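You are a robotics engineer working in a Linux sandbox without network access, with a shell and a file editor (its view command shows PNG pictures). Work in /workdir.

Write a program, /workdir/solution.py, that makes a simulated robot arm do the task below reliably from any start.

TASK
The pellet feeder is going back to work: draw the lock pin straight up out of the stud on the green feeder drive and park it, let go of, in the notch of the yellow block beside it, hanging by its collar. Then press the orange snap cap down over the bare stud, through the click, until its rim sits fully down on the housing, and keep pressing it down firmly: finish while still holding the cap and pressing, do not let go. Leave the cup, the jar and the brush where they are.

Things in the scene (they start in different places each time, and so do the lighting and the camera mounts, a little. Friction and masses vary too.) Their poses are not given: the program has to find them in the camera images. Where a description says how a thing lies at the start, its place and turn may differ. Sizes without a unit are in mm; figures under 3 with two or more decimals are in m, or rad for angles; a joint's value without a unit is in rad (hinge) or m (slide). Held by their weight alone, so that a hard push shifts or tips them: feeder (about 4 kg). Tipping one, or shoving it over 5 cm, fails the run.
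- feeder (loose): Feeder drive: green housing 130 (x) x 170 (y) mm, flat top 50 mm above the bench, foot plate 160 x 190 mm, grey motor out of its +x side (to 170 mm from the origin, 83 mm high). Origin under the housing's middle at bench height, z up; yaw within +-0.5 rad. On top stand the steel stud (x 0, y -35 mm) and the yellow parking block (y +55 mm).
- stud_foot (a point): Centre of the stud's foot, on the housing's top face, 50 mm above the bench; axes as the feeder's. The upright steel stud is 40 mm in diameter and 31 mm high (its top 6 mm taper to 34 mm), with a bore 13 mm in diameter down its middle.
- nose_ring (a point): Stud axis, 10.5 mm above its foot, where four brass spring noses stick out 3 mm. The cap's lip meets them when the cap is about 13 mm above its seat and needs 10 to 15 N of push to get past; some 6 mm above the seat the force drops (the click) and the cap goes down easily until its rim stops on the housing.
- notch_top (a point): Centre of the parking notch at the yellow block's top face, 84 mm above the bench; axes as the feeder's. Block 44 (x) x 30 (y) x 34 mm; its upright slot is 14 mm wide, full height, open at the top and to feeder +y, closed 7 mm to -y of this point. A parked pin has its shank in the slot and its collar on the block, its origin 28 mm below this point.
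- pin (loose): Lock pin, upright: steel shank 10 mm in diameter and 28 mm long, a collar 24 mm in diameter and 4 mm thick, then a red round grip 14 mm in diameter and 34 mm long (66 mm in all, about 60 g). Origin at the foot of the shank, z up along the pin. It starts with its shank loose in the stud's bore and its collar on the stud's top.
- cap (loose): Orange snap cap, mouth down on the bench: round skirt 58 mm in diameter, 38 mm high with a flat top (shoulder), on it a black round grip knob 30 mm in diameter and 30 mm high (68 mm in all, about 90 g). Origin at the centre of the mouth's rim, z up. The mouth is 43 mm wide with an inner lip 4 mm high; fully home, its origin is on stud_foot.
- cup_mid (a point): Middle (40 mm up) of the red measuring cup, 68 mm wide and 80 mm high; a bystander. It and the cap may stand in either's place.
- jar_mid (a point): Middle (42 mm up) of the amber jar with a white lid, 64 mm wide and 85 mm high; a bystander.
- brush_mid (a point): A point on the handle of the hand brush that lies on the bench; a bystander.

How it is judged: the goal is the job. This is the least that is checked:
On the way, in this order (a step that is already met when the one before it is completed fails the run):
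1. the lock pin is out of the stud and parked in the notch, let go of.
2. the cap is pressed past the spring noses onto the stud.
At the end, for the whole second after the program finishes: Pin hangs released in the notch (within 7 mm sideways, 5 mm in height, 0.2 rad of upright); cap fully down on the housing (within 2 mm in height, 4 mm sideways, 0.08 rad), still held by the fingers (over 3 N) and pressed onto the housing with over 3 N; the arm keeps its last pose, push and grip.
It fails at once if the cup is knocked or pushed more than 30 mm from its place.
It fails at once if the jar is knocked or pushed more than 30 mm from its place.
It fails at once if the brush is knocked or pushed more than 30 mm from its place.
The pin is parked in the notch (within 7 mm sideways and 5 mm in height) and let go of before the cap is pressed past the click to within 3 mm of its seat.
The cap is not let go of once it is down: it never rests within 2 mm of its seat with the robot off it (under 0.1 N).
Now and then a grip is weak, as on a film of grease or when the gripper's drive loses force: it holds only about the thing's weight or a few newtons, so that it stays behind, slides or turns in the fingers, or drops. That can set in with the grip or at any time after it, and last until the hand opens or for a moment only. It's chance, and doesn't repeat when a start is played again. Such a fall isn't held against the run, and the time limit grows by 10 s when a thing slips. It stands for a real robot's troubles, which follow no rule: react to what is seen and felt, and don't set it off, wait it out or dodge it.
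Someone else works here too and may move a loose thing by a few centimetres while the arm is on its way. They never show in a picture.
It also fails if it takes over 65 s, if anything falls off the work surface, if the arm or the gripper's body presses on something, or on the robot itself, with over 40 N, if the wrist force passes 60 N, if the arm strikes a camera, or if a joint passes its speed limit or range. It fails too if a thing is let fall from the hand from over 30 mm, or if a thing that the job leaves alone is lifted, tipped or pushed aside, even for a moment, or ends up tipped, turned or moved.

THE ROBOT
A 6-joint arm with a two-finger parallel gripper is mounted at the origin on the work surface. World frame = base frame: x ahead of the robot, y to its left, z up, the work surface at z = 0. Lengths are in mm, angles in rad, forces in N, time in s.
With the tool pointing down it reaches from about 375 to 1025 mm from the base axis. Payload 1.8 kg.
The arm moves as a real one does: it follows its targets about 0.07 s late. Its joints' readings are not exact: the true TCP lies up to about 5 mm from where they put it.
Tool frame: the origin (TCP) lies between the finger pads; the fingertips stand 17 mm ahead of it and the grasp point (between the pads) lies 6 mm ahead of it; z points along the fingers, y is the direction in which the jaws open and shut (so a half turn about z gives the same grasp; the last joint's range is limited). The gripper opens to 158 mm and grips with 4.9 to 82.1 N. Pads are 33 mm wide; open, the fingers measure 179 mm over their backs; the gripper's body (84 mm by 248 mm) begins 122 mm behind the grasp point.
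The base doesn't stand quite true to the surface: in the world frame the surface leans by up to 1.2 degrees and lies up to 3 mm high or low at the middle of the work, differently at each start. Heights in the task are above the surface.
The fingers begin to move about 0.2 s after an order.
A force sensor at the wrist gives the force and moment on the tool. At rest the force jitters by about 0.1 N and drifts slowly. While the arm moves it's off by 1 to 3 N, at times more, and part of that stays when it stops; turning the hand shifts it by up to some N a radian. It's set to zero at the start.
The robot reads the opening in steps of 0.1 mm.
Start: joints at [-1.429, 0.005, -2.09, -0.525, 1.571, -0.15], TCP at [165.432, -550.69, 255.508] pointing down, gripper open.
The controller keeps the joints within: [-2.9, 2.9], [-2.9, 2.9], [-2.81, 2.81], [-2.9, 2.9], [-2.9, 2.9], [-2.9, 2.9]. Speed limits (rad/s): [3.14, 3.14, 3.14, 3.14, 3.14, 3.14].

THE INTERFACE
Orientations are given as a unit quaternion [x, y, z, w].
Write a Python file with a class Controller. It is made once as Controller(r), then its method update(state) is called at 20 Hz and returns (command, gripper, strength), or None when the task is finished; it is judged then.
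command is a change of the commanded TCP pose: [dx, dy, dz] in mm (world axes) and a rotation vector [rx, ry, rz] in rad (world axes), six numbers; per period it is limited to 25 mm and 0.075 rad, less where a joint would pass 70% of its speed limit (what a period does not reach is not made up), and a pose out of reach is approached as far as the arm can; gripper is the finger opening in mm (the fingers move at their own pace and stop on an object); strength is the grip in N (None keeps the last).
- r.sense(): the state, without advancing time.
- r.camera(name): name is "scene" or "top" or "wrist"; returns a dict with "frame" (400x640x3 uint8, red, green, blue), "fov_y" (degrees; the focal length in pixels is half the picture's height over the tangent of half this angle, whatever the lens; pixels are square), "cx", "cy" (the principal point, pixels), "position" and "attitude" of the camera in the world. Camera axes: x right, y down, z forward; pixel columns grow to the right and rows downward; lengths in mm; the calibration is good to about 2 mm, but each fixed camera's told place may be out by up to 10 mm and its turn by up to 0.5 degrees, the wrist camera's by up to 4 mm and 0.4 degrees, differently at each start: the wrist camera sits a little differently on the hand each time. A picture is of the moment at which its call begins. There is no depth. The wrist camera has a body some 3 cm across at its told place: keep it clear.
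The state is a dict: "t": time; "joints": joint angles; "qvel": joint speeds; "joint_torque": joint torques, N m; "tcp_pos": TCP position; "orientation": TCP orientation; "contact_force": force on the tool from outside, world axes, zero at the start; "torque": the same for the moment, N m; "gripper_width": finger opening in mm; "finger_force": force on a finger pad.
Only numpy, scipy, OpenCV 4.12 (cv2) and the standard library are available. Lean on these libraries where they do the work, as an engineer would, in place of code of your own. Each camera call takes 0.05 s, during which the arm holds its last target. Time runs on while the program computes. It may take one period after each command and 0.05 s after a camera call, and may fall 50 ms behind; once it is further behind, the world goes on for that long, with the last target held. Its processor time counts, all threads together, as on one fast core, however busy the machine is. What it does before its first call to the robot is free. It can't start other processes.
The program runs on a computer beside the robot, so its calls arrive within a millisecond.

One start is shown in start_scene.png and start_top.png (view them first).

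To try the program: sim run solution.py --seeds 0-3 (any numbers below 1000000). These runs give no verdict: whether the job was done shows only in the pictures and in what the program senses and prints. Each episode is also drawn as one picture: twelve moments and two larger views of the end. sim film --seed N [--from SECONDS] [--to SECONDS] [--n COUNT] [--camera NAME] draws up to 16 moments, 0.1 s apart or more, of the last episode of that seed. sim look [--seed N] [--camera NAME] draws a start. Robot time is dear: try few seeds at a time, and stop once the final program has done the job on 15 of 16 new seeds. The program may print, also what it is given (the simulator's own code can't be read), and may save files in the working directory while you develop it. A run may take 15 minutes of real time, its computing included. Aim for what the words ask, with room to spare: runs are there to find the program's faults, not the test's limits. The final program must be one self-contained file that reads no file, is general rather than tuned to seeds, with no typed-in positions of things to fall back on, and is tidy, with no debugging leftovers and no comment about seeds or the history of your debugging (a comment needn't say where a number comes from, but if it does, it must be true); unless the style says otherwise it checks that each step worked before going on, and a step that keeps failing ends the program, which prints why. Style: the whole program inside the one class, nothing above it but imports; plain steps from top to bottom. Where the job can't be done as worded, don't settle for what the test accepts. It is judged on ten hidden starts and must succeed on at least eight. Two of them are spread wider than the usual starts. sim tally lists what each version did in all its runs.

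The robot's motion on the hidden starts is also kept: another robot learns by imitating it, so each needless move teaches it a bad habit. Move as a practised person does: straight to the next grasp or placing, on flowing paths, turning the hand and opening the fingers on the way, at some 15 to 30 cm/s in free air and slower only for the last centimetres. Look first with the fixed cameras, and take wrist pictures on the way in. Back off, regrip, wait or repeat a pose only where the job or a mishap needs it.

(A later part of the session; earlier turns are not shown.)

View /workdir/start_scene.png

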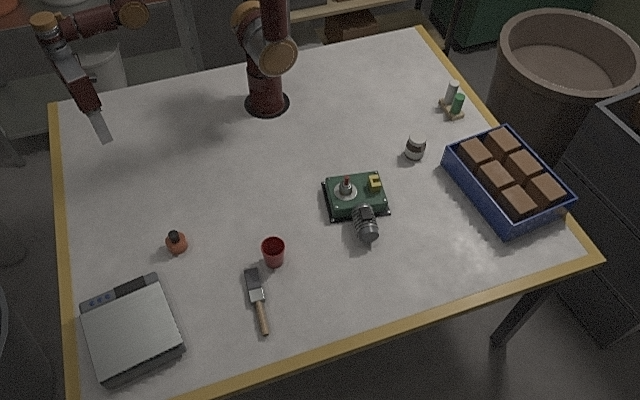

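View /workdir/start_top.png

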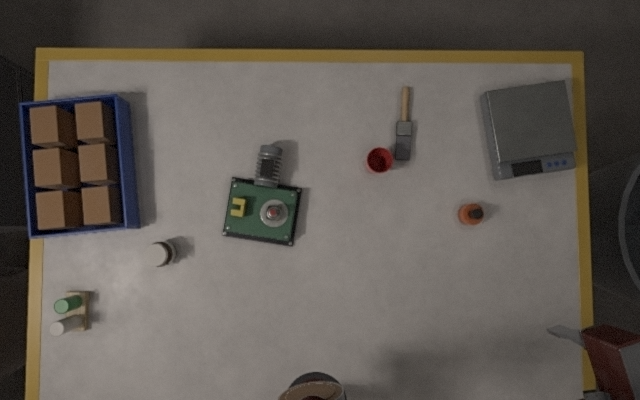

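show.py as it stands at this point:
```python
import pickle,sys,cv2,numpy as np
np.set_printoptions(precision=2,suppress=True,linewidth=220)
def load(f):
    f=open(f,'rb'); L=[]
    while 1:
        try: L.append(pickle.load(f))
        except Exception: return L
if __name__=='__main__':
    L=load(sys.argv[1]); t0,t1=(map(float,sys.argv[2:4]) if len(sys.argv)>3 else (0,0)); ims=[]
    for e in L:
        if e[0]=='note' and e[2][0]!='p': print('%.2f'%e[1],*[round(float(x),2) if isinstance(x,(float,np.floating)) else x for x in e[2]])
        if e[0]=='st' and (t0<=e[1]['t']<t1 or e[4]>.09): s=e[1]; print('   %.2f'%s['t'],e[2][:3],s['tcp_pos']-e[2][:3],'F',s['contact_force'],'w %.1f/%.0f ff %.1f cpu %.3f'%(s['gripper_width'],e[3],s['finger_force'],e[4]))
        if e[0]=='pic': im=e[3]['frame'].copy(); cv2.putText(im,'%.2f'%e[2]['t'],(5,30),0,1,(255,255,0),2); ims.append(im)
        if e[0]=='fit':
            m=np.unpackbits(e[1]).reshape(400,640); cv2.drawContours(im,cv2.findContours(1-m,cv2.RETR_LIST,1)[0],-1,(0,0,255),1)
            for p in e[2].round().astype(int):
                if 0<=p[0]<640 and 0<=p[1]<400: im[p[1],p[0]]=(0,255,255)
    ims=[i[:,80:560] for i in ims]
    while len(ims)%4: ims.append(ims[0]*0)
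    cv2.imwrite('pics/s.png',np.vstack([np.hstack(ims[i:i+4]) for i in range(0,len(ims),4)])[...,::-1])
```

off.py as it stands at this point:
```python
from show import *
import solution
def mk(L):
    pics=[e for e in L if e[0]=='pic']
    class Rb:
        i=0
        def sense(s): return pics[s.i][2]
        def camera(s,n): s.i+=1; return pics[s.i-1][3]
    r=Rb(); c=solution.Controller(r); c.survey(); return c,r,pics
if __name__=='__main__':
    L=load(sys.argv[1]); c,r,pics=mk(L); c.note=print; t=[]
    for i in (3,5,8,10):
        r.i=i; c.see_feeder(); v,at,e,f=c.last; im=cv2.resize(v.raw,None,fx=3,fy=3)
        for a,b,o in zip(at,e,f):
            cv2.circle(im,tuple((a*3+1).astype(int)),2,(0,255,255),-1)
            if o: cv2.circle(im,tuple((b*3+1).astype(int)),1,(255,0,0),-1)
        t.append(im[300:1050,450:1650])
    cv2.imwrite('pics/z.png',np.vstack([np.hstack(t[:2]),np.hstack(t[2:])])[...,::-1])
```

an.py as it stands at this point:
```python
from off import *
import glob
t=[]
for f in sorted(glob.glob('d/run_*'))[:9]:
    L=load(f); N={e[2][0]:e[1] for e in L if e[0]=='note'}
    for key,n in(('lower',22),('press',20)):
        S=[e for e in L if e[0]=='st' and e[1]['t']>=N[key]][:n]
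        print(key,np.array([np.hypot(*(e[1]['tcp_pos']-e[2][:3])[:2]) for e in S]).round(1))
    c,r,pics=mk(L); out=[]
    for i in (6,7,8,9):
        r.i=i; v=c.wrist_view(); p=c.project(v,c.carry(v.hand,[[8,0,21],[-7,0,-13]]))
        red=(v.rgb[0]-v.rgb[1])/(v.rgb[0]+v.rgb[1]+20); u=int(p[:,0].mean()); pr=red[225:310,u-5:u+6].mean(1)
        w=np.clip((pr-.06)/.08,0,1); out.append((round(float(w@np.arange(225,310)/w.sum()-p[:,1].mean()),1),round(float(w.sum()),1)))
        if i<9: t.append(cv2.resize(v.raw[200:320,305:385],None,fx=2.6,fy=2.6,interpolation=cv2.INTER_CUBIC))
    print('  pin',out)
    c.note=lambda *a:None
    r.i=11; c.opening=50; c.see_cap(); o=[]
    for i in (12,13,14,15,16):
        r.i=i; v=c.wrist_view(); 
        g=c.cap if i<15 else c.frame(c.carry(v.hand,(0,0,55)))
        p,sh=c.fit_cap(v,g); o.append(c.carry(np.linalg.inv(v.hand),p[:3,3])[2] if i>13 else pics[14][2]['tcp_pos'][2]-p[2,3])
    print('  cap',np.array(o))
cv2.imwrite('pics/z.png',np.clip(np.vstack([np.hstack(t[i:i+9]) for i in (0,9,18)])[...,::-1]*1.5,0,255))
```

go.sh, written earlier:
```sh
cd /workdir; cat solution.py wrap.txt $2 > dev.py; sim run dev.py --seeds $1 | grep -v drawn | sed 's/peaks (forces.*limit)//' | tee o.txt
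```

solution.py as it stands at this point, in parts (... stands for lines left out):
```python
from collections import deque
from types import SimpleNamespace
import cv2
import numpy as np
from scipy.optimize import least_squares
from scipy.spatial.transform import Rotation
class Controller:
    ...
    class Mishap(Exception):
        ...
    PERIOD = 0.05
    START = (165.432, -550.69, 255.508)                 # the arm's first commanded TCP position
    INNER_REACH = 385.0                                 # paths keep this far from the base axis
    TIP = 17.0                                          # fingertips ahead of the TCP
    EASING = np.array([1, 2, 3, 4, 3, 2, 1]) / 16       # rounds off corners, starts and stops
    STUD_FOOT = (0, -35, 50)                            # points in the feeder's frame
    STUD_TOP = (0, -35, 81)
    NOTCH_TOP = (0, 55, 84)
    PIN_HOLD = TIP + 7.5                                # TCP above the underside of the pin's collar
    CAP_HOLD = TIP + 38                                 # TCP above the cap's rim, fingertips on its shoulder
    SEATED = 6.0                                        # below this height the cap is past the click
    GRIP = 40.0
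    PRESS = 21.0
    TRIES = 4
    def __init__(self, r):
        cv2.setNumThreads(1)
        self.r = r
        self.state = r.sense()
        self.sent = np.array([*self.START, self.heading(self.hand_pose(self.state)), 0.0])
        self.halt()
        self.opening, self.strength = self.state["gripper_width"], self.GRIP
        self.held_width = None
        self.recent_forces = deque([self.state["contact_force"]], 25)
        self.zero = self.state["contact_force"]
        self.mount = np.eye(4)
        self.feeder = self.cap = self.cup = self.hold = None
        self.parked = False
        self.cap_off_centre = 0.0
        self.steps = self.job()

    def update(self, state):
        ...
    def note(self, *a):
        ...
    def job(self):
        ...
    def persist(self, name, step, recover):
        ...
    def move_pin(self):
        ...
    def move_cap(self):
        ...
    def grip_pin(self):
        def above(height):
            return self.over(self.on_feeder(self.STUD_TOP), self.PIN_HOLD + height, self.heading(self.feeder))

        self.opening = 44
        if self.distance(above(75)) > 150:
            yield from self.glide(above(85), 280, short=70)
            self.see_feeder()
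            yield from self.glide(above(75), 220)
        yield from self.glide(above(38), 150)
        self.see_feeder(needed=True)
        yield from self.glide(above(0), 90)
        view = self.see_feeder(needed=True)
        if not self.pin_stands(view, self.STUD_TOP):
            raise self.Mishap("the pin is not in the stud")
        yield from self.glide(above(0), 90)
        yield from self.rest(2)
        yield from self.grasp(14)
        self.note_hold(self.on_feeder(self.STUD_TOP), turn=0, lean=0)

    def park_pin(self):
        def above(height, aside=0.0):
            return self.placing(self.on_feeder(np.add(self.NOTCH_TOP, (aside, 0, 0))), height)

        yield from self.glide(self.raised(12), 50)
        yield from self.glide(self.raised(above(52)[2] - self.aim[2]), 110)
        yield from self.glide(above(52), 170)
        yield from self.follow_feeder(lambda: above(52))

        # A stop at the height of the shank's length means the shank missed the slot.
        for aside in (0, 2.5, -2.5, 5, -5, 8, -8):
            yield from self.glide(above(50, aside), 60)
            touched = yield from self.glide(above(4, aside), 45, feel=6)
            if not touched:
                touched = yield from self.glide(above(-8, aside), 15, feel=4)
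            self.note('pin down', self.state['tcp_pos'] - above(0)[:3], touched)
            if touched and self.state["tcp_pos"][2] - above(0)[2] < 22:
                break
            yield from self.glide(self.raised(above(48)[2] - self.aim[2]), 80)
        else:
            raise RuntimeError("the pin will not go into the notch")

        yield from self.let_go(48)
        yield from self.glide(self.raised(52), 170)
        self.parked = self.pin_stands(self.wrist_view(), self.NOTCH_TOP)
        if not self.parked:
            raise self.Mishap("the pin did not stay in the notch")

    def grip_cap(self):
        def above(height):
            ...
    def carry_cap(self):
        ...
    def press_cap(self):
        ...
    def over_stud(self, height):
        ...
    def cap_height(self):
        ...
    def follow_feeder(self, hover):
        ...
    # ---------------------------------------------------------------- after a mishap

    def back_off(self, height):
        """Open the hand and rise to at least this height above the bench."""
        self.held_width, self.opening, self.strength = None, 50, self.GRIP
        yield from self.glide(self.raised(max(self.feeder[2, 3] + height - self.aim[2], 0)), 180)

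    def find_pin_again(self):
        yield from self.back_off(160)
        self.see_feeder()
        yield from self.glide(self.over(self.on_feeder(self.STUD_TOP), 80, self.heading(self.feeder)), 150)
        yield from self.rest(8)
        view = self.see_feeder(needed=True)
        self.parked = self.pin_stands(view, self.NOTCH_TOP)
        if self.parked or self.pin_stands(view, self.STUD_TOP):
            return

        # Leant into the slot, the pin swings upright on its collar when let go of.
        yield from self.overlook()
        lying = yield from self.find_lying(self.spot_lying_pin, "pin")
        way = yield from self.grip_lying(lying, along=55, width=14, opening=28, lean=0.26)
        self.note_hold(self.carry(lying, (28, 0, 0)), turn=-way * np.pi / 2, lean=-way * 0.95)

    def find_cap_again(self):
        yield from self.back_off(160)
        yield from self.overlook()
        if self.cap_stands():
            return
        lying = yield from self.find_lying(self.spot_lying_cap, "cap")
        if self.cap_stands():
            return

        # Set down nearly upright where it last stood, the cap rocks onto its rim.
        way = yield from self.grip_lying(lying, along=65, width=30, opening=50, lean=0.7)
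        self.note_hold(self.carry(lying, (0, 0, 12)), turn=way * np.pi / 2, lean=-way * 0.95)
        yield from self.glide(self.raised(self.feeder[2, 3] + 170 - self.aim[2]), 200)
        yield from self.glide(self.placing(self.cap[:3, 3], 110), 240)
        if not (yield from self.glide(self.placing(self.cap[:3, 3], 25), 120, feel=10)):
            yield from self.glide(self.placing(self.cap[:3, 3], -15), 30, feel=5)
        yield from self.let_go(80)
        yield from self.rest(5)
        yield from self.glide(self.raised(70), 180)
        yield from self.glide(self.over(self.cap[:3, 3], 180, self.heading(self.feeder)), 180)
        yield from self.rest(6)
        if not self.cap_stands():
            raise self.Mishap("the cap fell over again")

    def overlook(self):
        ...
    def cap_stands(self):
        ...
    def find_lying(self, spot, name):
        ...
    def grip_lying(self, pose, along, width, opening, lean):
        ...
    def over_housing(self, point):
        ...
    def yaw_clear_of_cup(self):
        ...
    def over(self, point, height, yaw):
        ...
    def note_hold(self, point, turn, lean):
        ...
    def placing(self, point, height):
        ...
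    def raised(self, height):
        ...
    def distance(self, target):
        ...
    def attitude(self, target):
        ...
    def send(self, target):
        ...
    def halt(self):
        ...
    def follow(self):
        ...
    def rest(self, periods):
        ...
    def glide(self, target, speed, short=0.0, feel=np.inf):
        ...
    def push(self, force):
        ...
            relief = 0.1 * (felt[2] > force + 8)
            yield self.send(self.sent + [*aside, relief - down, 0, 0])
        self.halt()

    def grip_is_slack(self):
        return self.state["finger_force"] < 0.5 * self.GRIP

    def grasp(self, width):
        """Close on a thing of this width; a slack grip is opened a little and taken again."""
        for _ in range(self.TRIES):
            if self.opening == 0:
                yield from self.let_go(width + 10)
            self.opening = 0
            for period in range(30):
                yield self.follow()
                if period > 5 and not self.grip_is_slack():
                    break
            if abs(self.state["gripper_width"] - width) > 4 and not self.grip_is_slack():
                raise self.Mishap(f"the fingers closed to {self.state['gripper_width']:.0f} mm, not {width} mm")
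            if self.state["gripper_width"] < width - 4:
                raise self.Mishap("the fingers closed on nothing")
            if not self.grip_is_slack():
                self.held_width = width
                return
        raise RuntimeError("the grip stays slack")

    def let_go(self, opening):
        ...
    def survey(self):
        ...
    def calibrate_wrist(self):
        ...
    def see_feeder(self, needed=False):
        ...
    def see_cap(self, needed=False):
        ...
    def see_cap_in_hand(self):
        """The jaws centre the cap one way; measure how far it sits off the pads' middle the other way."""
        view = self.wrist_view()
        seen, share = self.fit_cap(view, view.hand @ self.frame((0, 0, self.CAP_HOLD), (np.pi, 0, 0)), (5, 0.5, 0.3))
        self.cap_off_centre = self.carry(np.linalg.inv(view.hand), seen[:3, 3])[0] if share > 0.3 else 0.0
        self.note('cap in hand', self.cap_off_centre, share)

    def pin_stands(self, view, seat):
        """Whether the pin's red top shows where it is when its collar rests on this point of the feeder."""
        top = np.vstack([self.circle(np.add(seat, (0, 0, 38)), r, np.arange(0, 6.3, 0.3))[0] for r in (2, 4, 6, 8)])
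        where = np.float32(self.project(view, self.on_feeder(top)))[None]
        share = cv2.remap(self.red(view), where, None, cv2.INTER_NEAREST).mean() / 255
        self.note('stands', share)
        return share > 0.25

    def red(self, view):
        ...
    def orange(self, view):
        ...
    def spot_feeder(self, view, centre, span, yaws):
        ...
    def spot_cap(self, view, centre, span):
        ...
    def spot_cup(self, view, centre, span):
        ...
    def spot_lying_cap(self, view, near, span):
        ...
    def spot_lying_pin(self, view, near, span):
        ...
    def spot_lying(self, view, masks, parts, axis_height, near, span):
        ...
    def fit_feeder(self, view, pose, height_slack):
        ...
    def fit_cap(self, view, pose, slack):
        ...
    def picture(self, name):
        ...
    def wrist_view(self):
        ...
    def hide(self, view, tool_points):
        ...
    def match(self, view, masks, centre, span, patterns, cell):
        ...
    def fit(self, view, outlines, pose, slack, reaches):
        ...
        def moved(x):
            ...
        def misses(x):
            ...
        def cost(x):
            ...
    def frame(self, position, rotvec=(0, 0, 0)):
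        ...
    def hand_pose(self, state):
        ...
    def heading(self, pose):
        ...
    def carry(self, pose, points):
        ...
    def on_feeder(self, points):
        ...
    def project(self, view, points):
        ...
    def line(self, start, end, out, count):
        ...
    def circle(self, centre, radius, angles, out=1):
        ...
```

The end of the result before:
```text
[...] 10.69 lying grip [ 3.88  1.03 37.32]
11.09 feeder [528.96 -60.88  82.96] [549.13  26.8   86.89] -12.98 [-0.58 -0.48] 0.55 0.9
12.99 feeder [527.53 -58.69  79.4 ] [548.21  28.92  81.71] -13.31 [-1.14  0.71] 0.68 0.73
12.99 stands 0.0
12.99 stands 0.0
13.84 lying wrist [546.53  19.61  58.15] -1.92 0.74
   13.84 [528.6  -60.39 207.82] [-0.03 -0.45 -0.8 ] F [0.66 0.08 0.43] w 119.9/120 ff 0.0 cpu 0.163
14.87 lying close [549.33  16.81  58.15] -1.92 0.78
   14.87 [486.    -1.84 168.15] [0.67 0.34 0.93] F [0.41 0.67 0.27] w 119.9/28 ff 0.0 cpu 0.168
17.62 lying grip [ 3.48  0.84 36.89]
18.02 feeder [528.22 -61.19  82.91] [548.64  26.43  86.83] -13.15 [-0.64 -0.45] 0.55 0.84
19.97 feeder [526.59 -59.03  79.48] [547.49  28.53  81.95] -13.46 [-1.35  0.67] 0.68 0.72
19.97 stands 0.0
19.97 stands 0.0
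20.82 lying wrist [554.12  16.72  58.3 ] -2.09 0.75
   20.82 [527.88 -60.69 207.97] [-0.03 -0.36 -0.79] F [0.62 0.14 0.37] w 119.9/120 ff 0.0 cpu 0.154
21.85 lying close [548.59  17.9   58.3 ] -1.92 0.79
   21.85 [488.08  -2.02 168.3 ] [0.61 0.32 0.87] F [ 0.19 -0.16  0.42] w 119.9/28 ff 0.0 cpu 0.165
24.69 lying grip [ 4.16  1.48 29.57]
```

```bash
cd /workdir; python3 - <<'E'
import cv2,glob,os
from show import *
P=[e[3]['frame'][...,::-1] for e in load('d/run_222674462_17036.pkl') if e[0]=='pic']
Q=[e[3]['frame'][...,::-1] for e in load('d/run_222674455_17035.pkl') if e[0]=='pic']
f=lambda n:cv2.imread(max(glob.glob(f'pics/film_*_{n}.png'),key=os.path.getmtime))[675:1075,:640]
cv2.imwrite('pics/z.png',np.vstack([np.hstack([P[8],P[9],Q[8]]),np.hstack([f(10),f(12),f(13)])]))
E
```

View /workdir/pics/z.png

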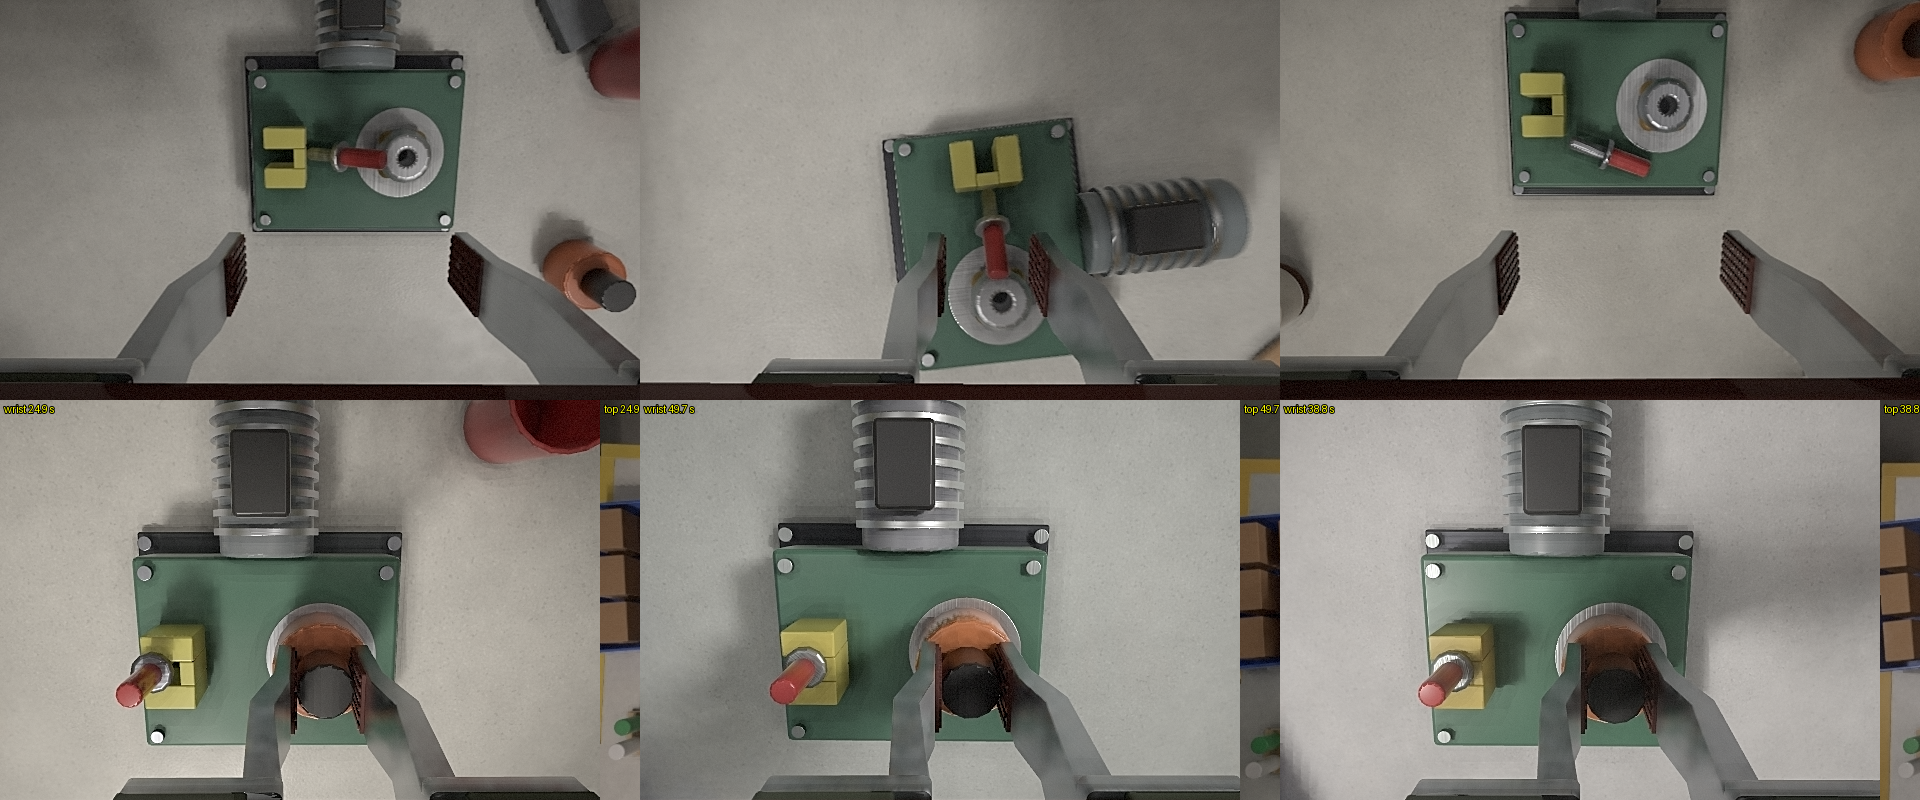

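```bash
cd /workdir; python3 - <<'E'
s=open('/workdir/solution.py').read()
def rep(a,b):
    global s
    assert a in s,a
    s=s.replace(a,b)
def between(a,b,new):
    global s
    i=s.index(a); j=s.index(b,i); s=s[:i]+new+s[j:]
between("    def pin_stands","    def red(",'''    def spot_pin(self, view, seat):
        """Where on the feeder the collar rests if the pin stands near this point of it, or None."""
        top = self.on_feeder(np.add(seat, (0, 0, 38)))
        away = top[:2] - view.pose[:2, 3]
        u, v = np.meshgrid(*[np.arange(-12, 13.0)] * 2)
        radius, beyond = np.hypot(u, v), u * away[0] + v * away[1] > 0     # the near side shows the red flank
        pattern = np.select([radius < 7, beyond & (radius < 12)], [1, -1])
        score, _, place = self.match(view, [self.red(view)], top, 32, [pattern], 1.0)
        found = self.carry(np.linalg.inv(self.feeder), [*place, top[2]]) - (0, 0, 38)
        self.note('pin', found - seat, score)
        return found if score > 0.55 else None

    def check_parked(self, view):
        """Note whether the pin hangs well inside the notch; returns where it stands in the slot, if it does."""
        seat = self.spot_pin(view, self.NOTCH_TOP)
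        self.parked = seat is not None and np.linalg.norm(seat - self.NOTCH_TOP) < 5.5
        return seat

''')
rep("self.over(self.on_feeder(self.STUD_TOP), self.PIN_HOLD + height","self.over(self.on_feeder(self.pin_seat), self.PIN_HOLD + height")
rep('''        if not self.pin_stands(view, self.STUD_TOP):
            raise self.Mishap("the pin is not in the stud")''','''        if self.spot_pin(view, self.pin_seat) is None:
            raise self.Mishap("the pin is not between the fingers")''')
rep("self.note_hold(self.on_feeder(self.STUD_TOP)","self.note_hold(self.on_feeder(self.pin_seat)")
rep("self.parked = self.pin_stands(self.wrist_view(), self.NOTCH_TOP)","self.check_parked(self.wrist_view())")
rep('"the pin did not stay in the notch"','"the pin does not hang in the notch"')
rep('''        self.parked = self.pin_stands(view, self.NOTCH_TOP)
        if self.parked or self.pin_stands(view, self.STUD_TOP):
            return
''','''        in_slot = self.check_parked(view)
        self.pin_seat = self.STUD_TOP if in_slot is None else in_slot
        if self.spot_pin(view, self.pin_seat) is not None:
            return
''')
rep("        self.parked = False\n","        self.pin_seat, self.parked = self.STUD_TOP, False\n")
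rep("lean=0.26)","lean=0.4)")
rep("self.note_hold(self.carry(lying, (28, 0, 0)), turn=-way * np.pi / 2, lean=-way * 0.95)","self.note_hold(self.carry(lying, (28, 0, 2)), turn=-way * np.pi / 2, lean=-way * 1.0)")
open('/workdir/solution.py','w').write(s)
E
cat > an.py <<'E'
from off import *
import glob
for f in sorted(glob.glob('d/run_*'))[:12]+['d/run_222674455_17035.pkl']:
    L=load(f); c,r,pics=mk(L); o=[]
    for i in (2,3,4): r.i=i; v=c.see_feeder()
    c.note=lambda *a:o.append((a[1][:2],round(float(a[2]),2)))
    c.spot_pin(v,c.STUD_TOP);c.spot_pin(v,c.NOTCH_TOP); r.i=10 if '17035' in f else 6; v=c.wrist_view(); c.spot_pin(v,c.NOTCH_TOP); c.spot_pin(v,c.STUD_TOP); print(*[f'{a} {b}' for a,b in o],sep=' | ')
E
python3 an.py
sed 's/COND/d > 12/; s/DUR/.25/g; s/== 30/== 14/; s/g = 36/g = 20/' inj2.txt > a.txt; bash go.sh 10 a.txt; for f in $(grep -o 'd/run.*pkl' o.txt); do python3 show.py $f | grep -E 'pin|lying'; done
sed 's/COND/d > 30/; s/DUR/.25/g; s/== 30/== 14/; s/g = 36/g = 20/' inj2.txt > a.txt; bash go.sh 14-15 a.txt; for f in $(grep -o 'd/run.*pkl' o.txt); do python3 show.py $f | grep -E 'pin|lying'; done
```

```text
[ 0.21 -0.98] 0.95 | [ 14.99 -17.21] 0.0 | [2.72 1.61] 0.86 | [-23.57  14.33] 0.12
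[-0.08 -1.  ] 0.95 | [-13.11  -0.96] 0.0 | [2.07 0.84] 0.94 | [-18.42  20.53] 0.14
[ 1.71 -1.44] 0.92 | [ 11.21 -15.85] 0.0 | [2.88 3.42] 0.77 | [-25.9    9.51] 0.06
[ 1.32 -0.5 ] 0.94 | [ 23.75 -11.18] 0.0 | [3.64 1.65] 0.9 | [-26.06   9.03] 0.1
[ 2.18 -0.51] 0.92 | [ 5.8  18.85] 0.0 | [ 3.15 -0.28] 0.86 | [-23.84  13.87] 0.1
[ 1.26 -0.63] 0.92 | [-12.96   4.12] 0.0 | [1.9  0.63] 0.85 | [-24.97  11.71] 0.13
[ 1.28 -0.59] 0.94 | [ 20.98 -13.59] 0.0 | [2.82 1.04] 0.81 | [-25.33  10.92] 0.06
[ 1.21 -0.73] 0.93 | [ 4.19 12.35] 0.0 | [3.65 1.92] 0.8 | [-23.94  13.7 ] 0.14
[ 0.94 -0.35] 0.95 | [-25.72 -11.76] 0.0 | [ 3.16 -0.11] 0.89 | [-12.1   24.78] 0.08
[ 1.34 -0.45] 0.95 | [  0.78 -21.92] 0.0 | [1.35 1.78] 0.87 | [-26.34   8.19] 0.06
[1.81 1.31] 0.91 | [13.8  -3.81] 0.0 | [2.64 2.46] 0.77 | [-22.82  15.5 ] 0.07
[ 1.13 -0.86] 0.95 | [ -9.41 -12.39] 0.0 | [1.85 1.26] 0.81 | [-22.39  16.12] 0.15
[ 1.28 -0.59] 0.94 | [ 20.98 -13.59] 0.0 | [3.06 3.26] 0.89 | [12.65 20.64] 0.0
seed 10: ran (24.93 s, 0.28 s of it while the program computed)
  : {'wrist_N': 18.78, 'joint_speed': 0.43}
  printed:
    d/run_222747085_19600.pkl
    Mishap at 5.0 s while parking the pin: it slipped out of the fingers.
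    Pin parked, cap home and held down at 23.6 s.
1 run
3.25 pin [ 1.28 -0.59 -0.  ] 0.94
6.10 pin [ 22.18 -11.    -0.1 ] 0.0
6.10 pin [-22.53  11.93   0.1 ] 0.51
6.95 lying wrist [494.43  63.67  62.79] -2.27 0.78
8.08 lying close [493.03  63.67  62.79] -2.27 0.83
11.18 lying grip [ 0.82 -0.09 12.96]
15.33 pin down [ 0.1  -0.19  6.21] True
15.93 pin [ 2.57 -1.18 -0.01] 0.9
seed 14: ran (28.98 s, 0.98 s of it while the program computed)
  : {'wrist_N': 17.98, 'joint_speed': 0.32}
  printed:
    d/run_222764634_20401.pkl
    Mishap at 6.0 s while parking the pin: it slipped out of the fingers.
    Mishap at 11.9 s while parking the pin: something is in the way of the fingers.
    Mishap at 19.8 s while parking the pin: the fingers closed to 25 mm, not 14 mm.
    Mishap at 27.7 s while parking the pin: something is in the way of the fingers.
    Stopped at 27.7 s: parking the pin failed 4 times.
seed 15: ran (29.47 s, 0.12 s of it while the program computed)
  : {'wrist_N': 24.96, 'joint_speed': 0.44}
  printed:
    d/run_222764636_20402.pkl
    Mishap at 5.8 s while parking the pin: it slipped out of the fingers.
    Pin parked, cap home and held down at 28.2 s.
2 run
4.10 pin [ 0.94 -0.35 -0.02] 0.95
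7.15 pin [-25.73 -11.74   0.32] 0.0
7.15 pin [14.73 13.71 -0.09] 0.04
8.00 lying wrist [651.13 204.59  61.37] -1.05 0.71
9.05 lying close [653.93 200.39  61.37] -1.05 0.53
11.89 lying grip [-0.33  1.31 24.09]
14.19 pin [-12.52  -4.93   0.16] 0.0
14.19 pin [ -8.99 -12.65  -0.01] 0.0
15.04 lying wrist [650.44 205.69  61.29] -1.05 0.71
16.07 lying close [660.16 204.07  61.29] -1.22 0.55
19.47 lying grip [ 1.97  1.63 15.59]
22.37 pin [-25.55 -12.13   0.25] 0.0
22.37 pin [13.85 12.05 -0.05] 0.06
23.22 lying wrist [646.39 203.87  61.4 ] -1.05 0.71
24.25 lying close [656.12 200.85  61.4 ] -1.22 0.56
24.94 lying close [649.19 198.27  61.4 ] -1.05 0.56
27.68 lying grip [-0.23  0.1  26.23]
3.85 pin [ 0.44 -0.9   0.01] 0.96
6.90 pin [ 20.06 -11.29   0.08] 0.0
6.90 pin [23.65 -9.52  0.06] 0.0
7.75 lying wrist [603.71 370.09  11.  ] -2.09 0.79
9.31 lying close [599.51 367.29  11.  ] -2.09 0.71
13.12 lying grip [ 0.44  0.08 14.71]
18.32 pin down [0.02 0.05 2.75] True
18.93 pin [ 2.26  4.46 -0.1 ] 0.66
```

```bash
cd /workdir; python3 - <<'E'
import cv2,glob,os
from show import *
g=lambda f:[e[3]['frame'][...,::-1] for e in load(f) if e[0]=='pic']
P=g('d/run_222764634_20401.pkl');Q=g('d/run_222674455_17035.pkl');S=g('d/run_222747085_19600.pkl')
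f=lambda n:cv2.imread(max(glob.glob(f'pics/film_*_{n}.png'),key=os.path.getmtime))[675:1075,:640]
cv2.imwrite('pics/z.png',np.vstack([np.hstack([P[9],Q[10],S[10]]),np.hstack([f(14),f(10),f(15)])]))
E
```

View /workdir/pics/z.png

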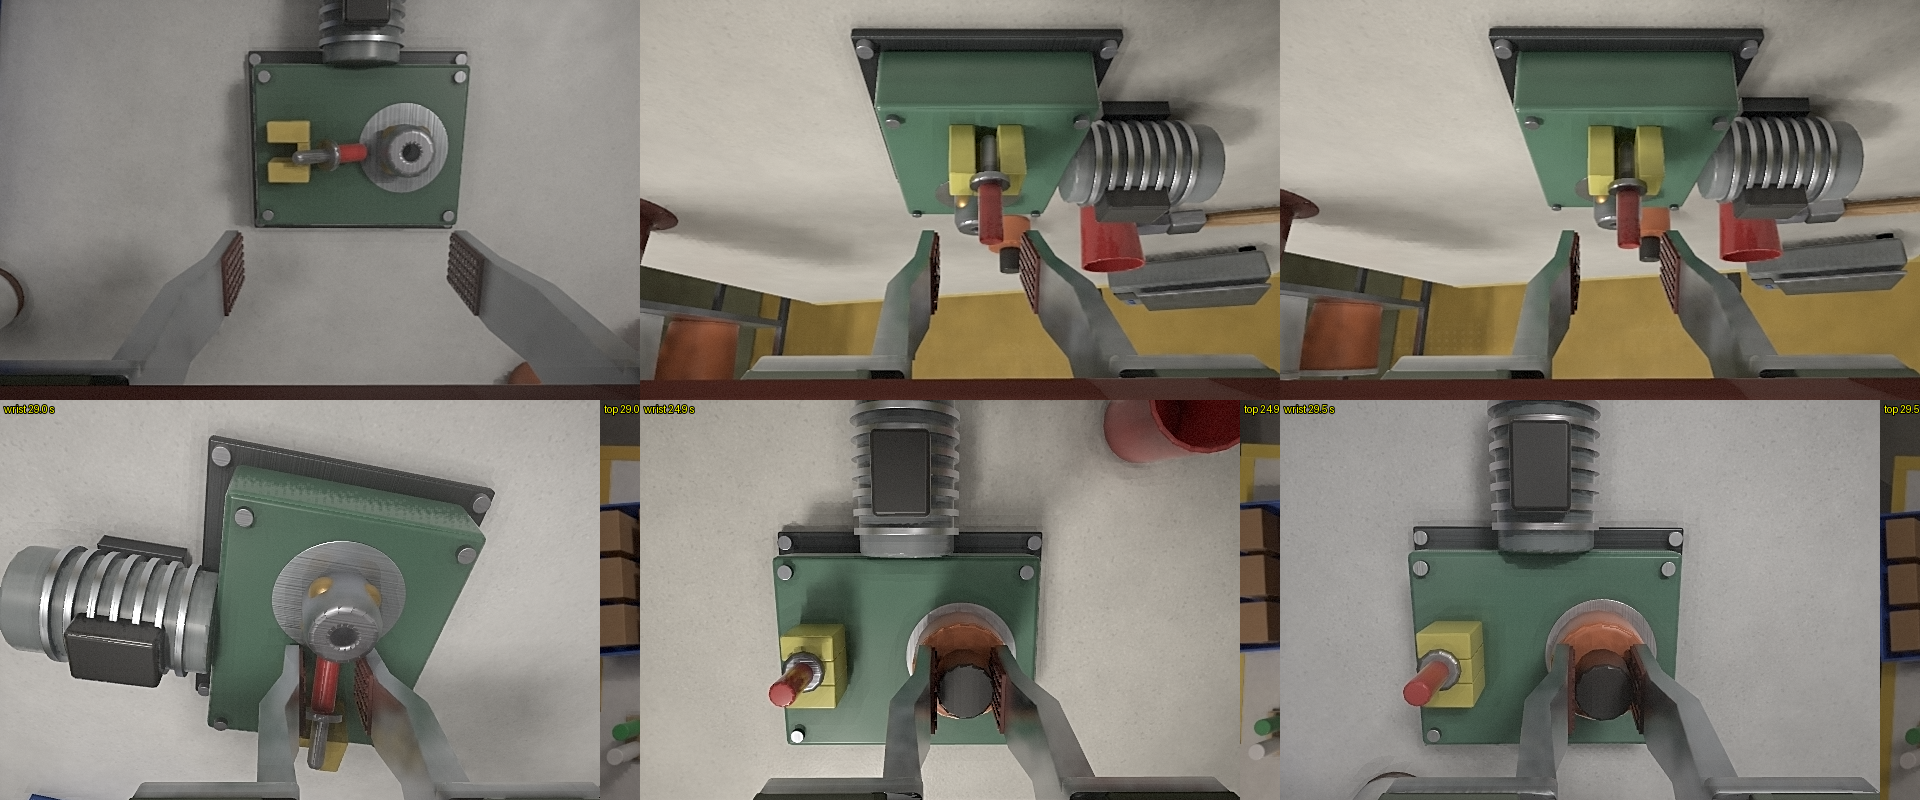

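```bash
cd /workdir; python3 - <<'E'
s=open('/workdir/solution.py').read()
def rep(a,b):
    global s
    assert a in s,a
    s=s.replace(a,b)
def between(a,b,new):
    global s
    i=s.index(a); j=s.index(b,i); s=s[:i]+new+s[j:]
rep("np.linalg.norm(seat - self.NOTCH_TOP) < 5.5","bool(np.all(np.abs(seat - self.NOTCH_TOP)[:2] < (7, 5.5)))")
rep('''        self.check_parked(self.wrist_view())
''','''        if self.aim[4]:                                     # a leaning camera cannot judge the pin's place
            yield from self.hover_over_stud()
        self.check_parked(self.wrist_view())
''')
between("    def find_pin_again","        view = self.see_feeder(needed=True)\n        in_slot",'''    def hover_over_stud(self):
        yield from self.glide(self.over(self.on_feeder(self.STUD_TOP), 85, self.heading(self.feeder)), 150)
        yield from self.rest(8)

    def find_pin_again(self):
        yield from self.back_off(160)
        yield from self.hover_over_stud()
''')
between("        # Leant into the slot","        way = yield from self.grip_lying(lying, along=55",'''        yield from self.overlook()
        lying = yield from self.find_lying(self.spot_lying_pin, "pin")
        x, y, _ = self.carry(np.linalg.inv(self.feeder) @ lying, (35, 0, 0))
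        if abs(x) < 18 and -20 < y < 45 and abs(np.sin(self.heading(lying) - self.heading(self.feeder))) > 0.7:
            yield from self.free_wedged_pin(x)
            yield from self.overlook()
            lying = yield from self.find_lying(self.spot_lying_pin, "pin")

        # Leant into the slot, the pin swings upright on its collar when let go of.
''')
rep('''    def find_cap_again''','''    def free_wedged_pin(self, x):
        """Take a pin that is caught between stud and block by its middle and lay it down beside them."""
        def above(x, height):
            return self.over(self.on_feeder((x, 12, 50)), self.TIP + height, self.heading(self.feeder) + np.pi / 2)

        self.opening = 42
        yield from self.glide(above(x, 80), 200)
        yield from self.glide(above(x, 45), 120)
        yield from self.glide(above(x, 6), 45, feel=6)
        self.aim = self.raised(2)
        yield from self.grasp(17, tolerance=10)
        yield from self.glide(self.raised(8), 60)
        yield from self.glide(above(-42, self.aim[2] - above(-42, 0)[2]), 90)
        yield from self.glide(above(-42, 0), 30, feel=4)
        yield from self.let_go(42)

    def find_cap_again''')
rep("def grasp(self, width):","def grasp(self, width, tolerance=4):")
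between('            if abs(self.state["gripper_width"] - width) > 4','        raise RuntimeError("the grip stays','''            closed = self.state["gripper_width"]
            if closed < width - tolerance or (closed > width + tolerance and not self.grip_is_slack()):
                raise self.Mishap(f"the fingers closed to {closed:.0f} mm, not {width} mm")
            if not self.grip_is_slack():
                self.held_width = min(closed, width)
                return
''')
open('/workdir/solution.py','w').write(s)
E
sed 's/COND/d > 12/; s/DUR/.25/g; s/== 30/== 14/; s/g = 36/g = 20/' inj2.txt > a.txt; bash go.sh 11 a.txt; for f in $(grep -o 'd/run.*pkl' o.txt); do python3 show.py $f | grep -E 'pin|lying'; done
sed 's/COND/d > 30/; s/DUR/.25/g; s/== 30/== 14/; s/g = 36/g = 20/' inj2.txt > a.txt; bash go.sh 14 a.txt; for f in $(grep -o 'd/run.*pkl' o.txt); do python3 show.py $f | grep -E 'pin|lying'; done
```

```text
seed 11: ran (18.2 s)
  : {'wrist_N': 21.64, 'joint_speed': 0.28}
  printed:
    d/run_222832280_23859.pkl
    Pin parked, cap home and held down at 16.9 s.
1 run
3.25 pin [ 2.18 -0.51 -0.06] 0.92
5.90 pin down [ 1.13  0.22 28.81] True
7.00 pin down [ 3.63 -0.13 29.27] True
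8.85 pin down [-1.42  0.45  1.98] True
9.45 pin [ 1.95  0.46 -0.05] 0.9
seed 14: ran (18.05 s)
  : {'wrist_N': 17.19, 'joint_speed': 0.21}
  printed:
    d/run_222847484_25181.pkl
    Pin parked, cap home and held down at 16.8 s.
1 run
4.10 pin [ 0.94 -0.35 -0.02] 0.95
7.65 pin down [0.99 0.59 0.15] True
8.25 pin [ 3.16 -0.11 -0.06] 0.92
```

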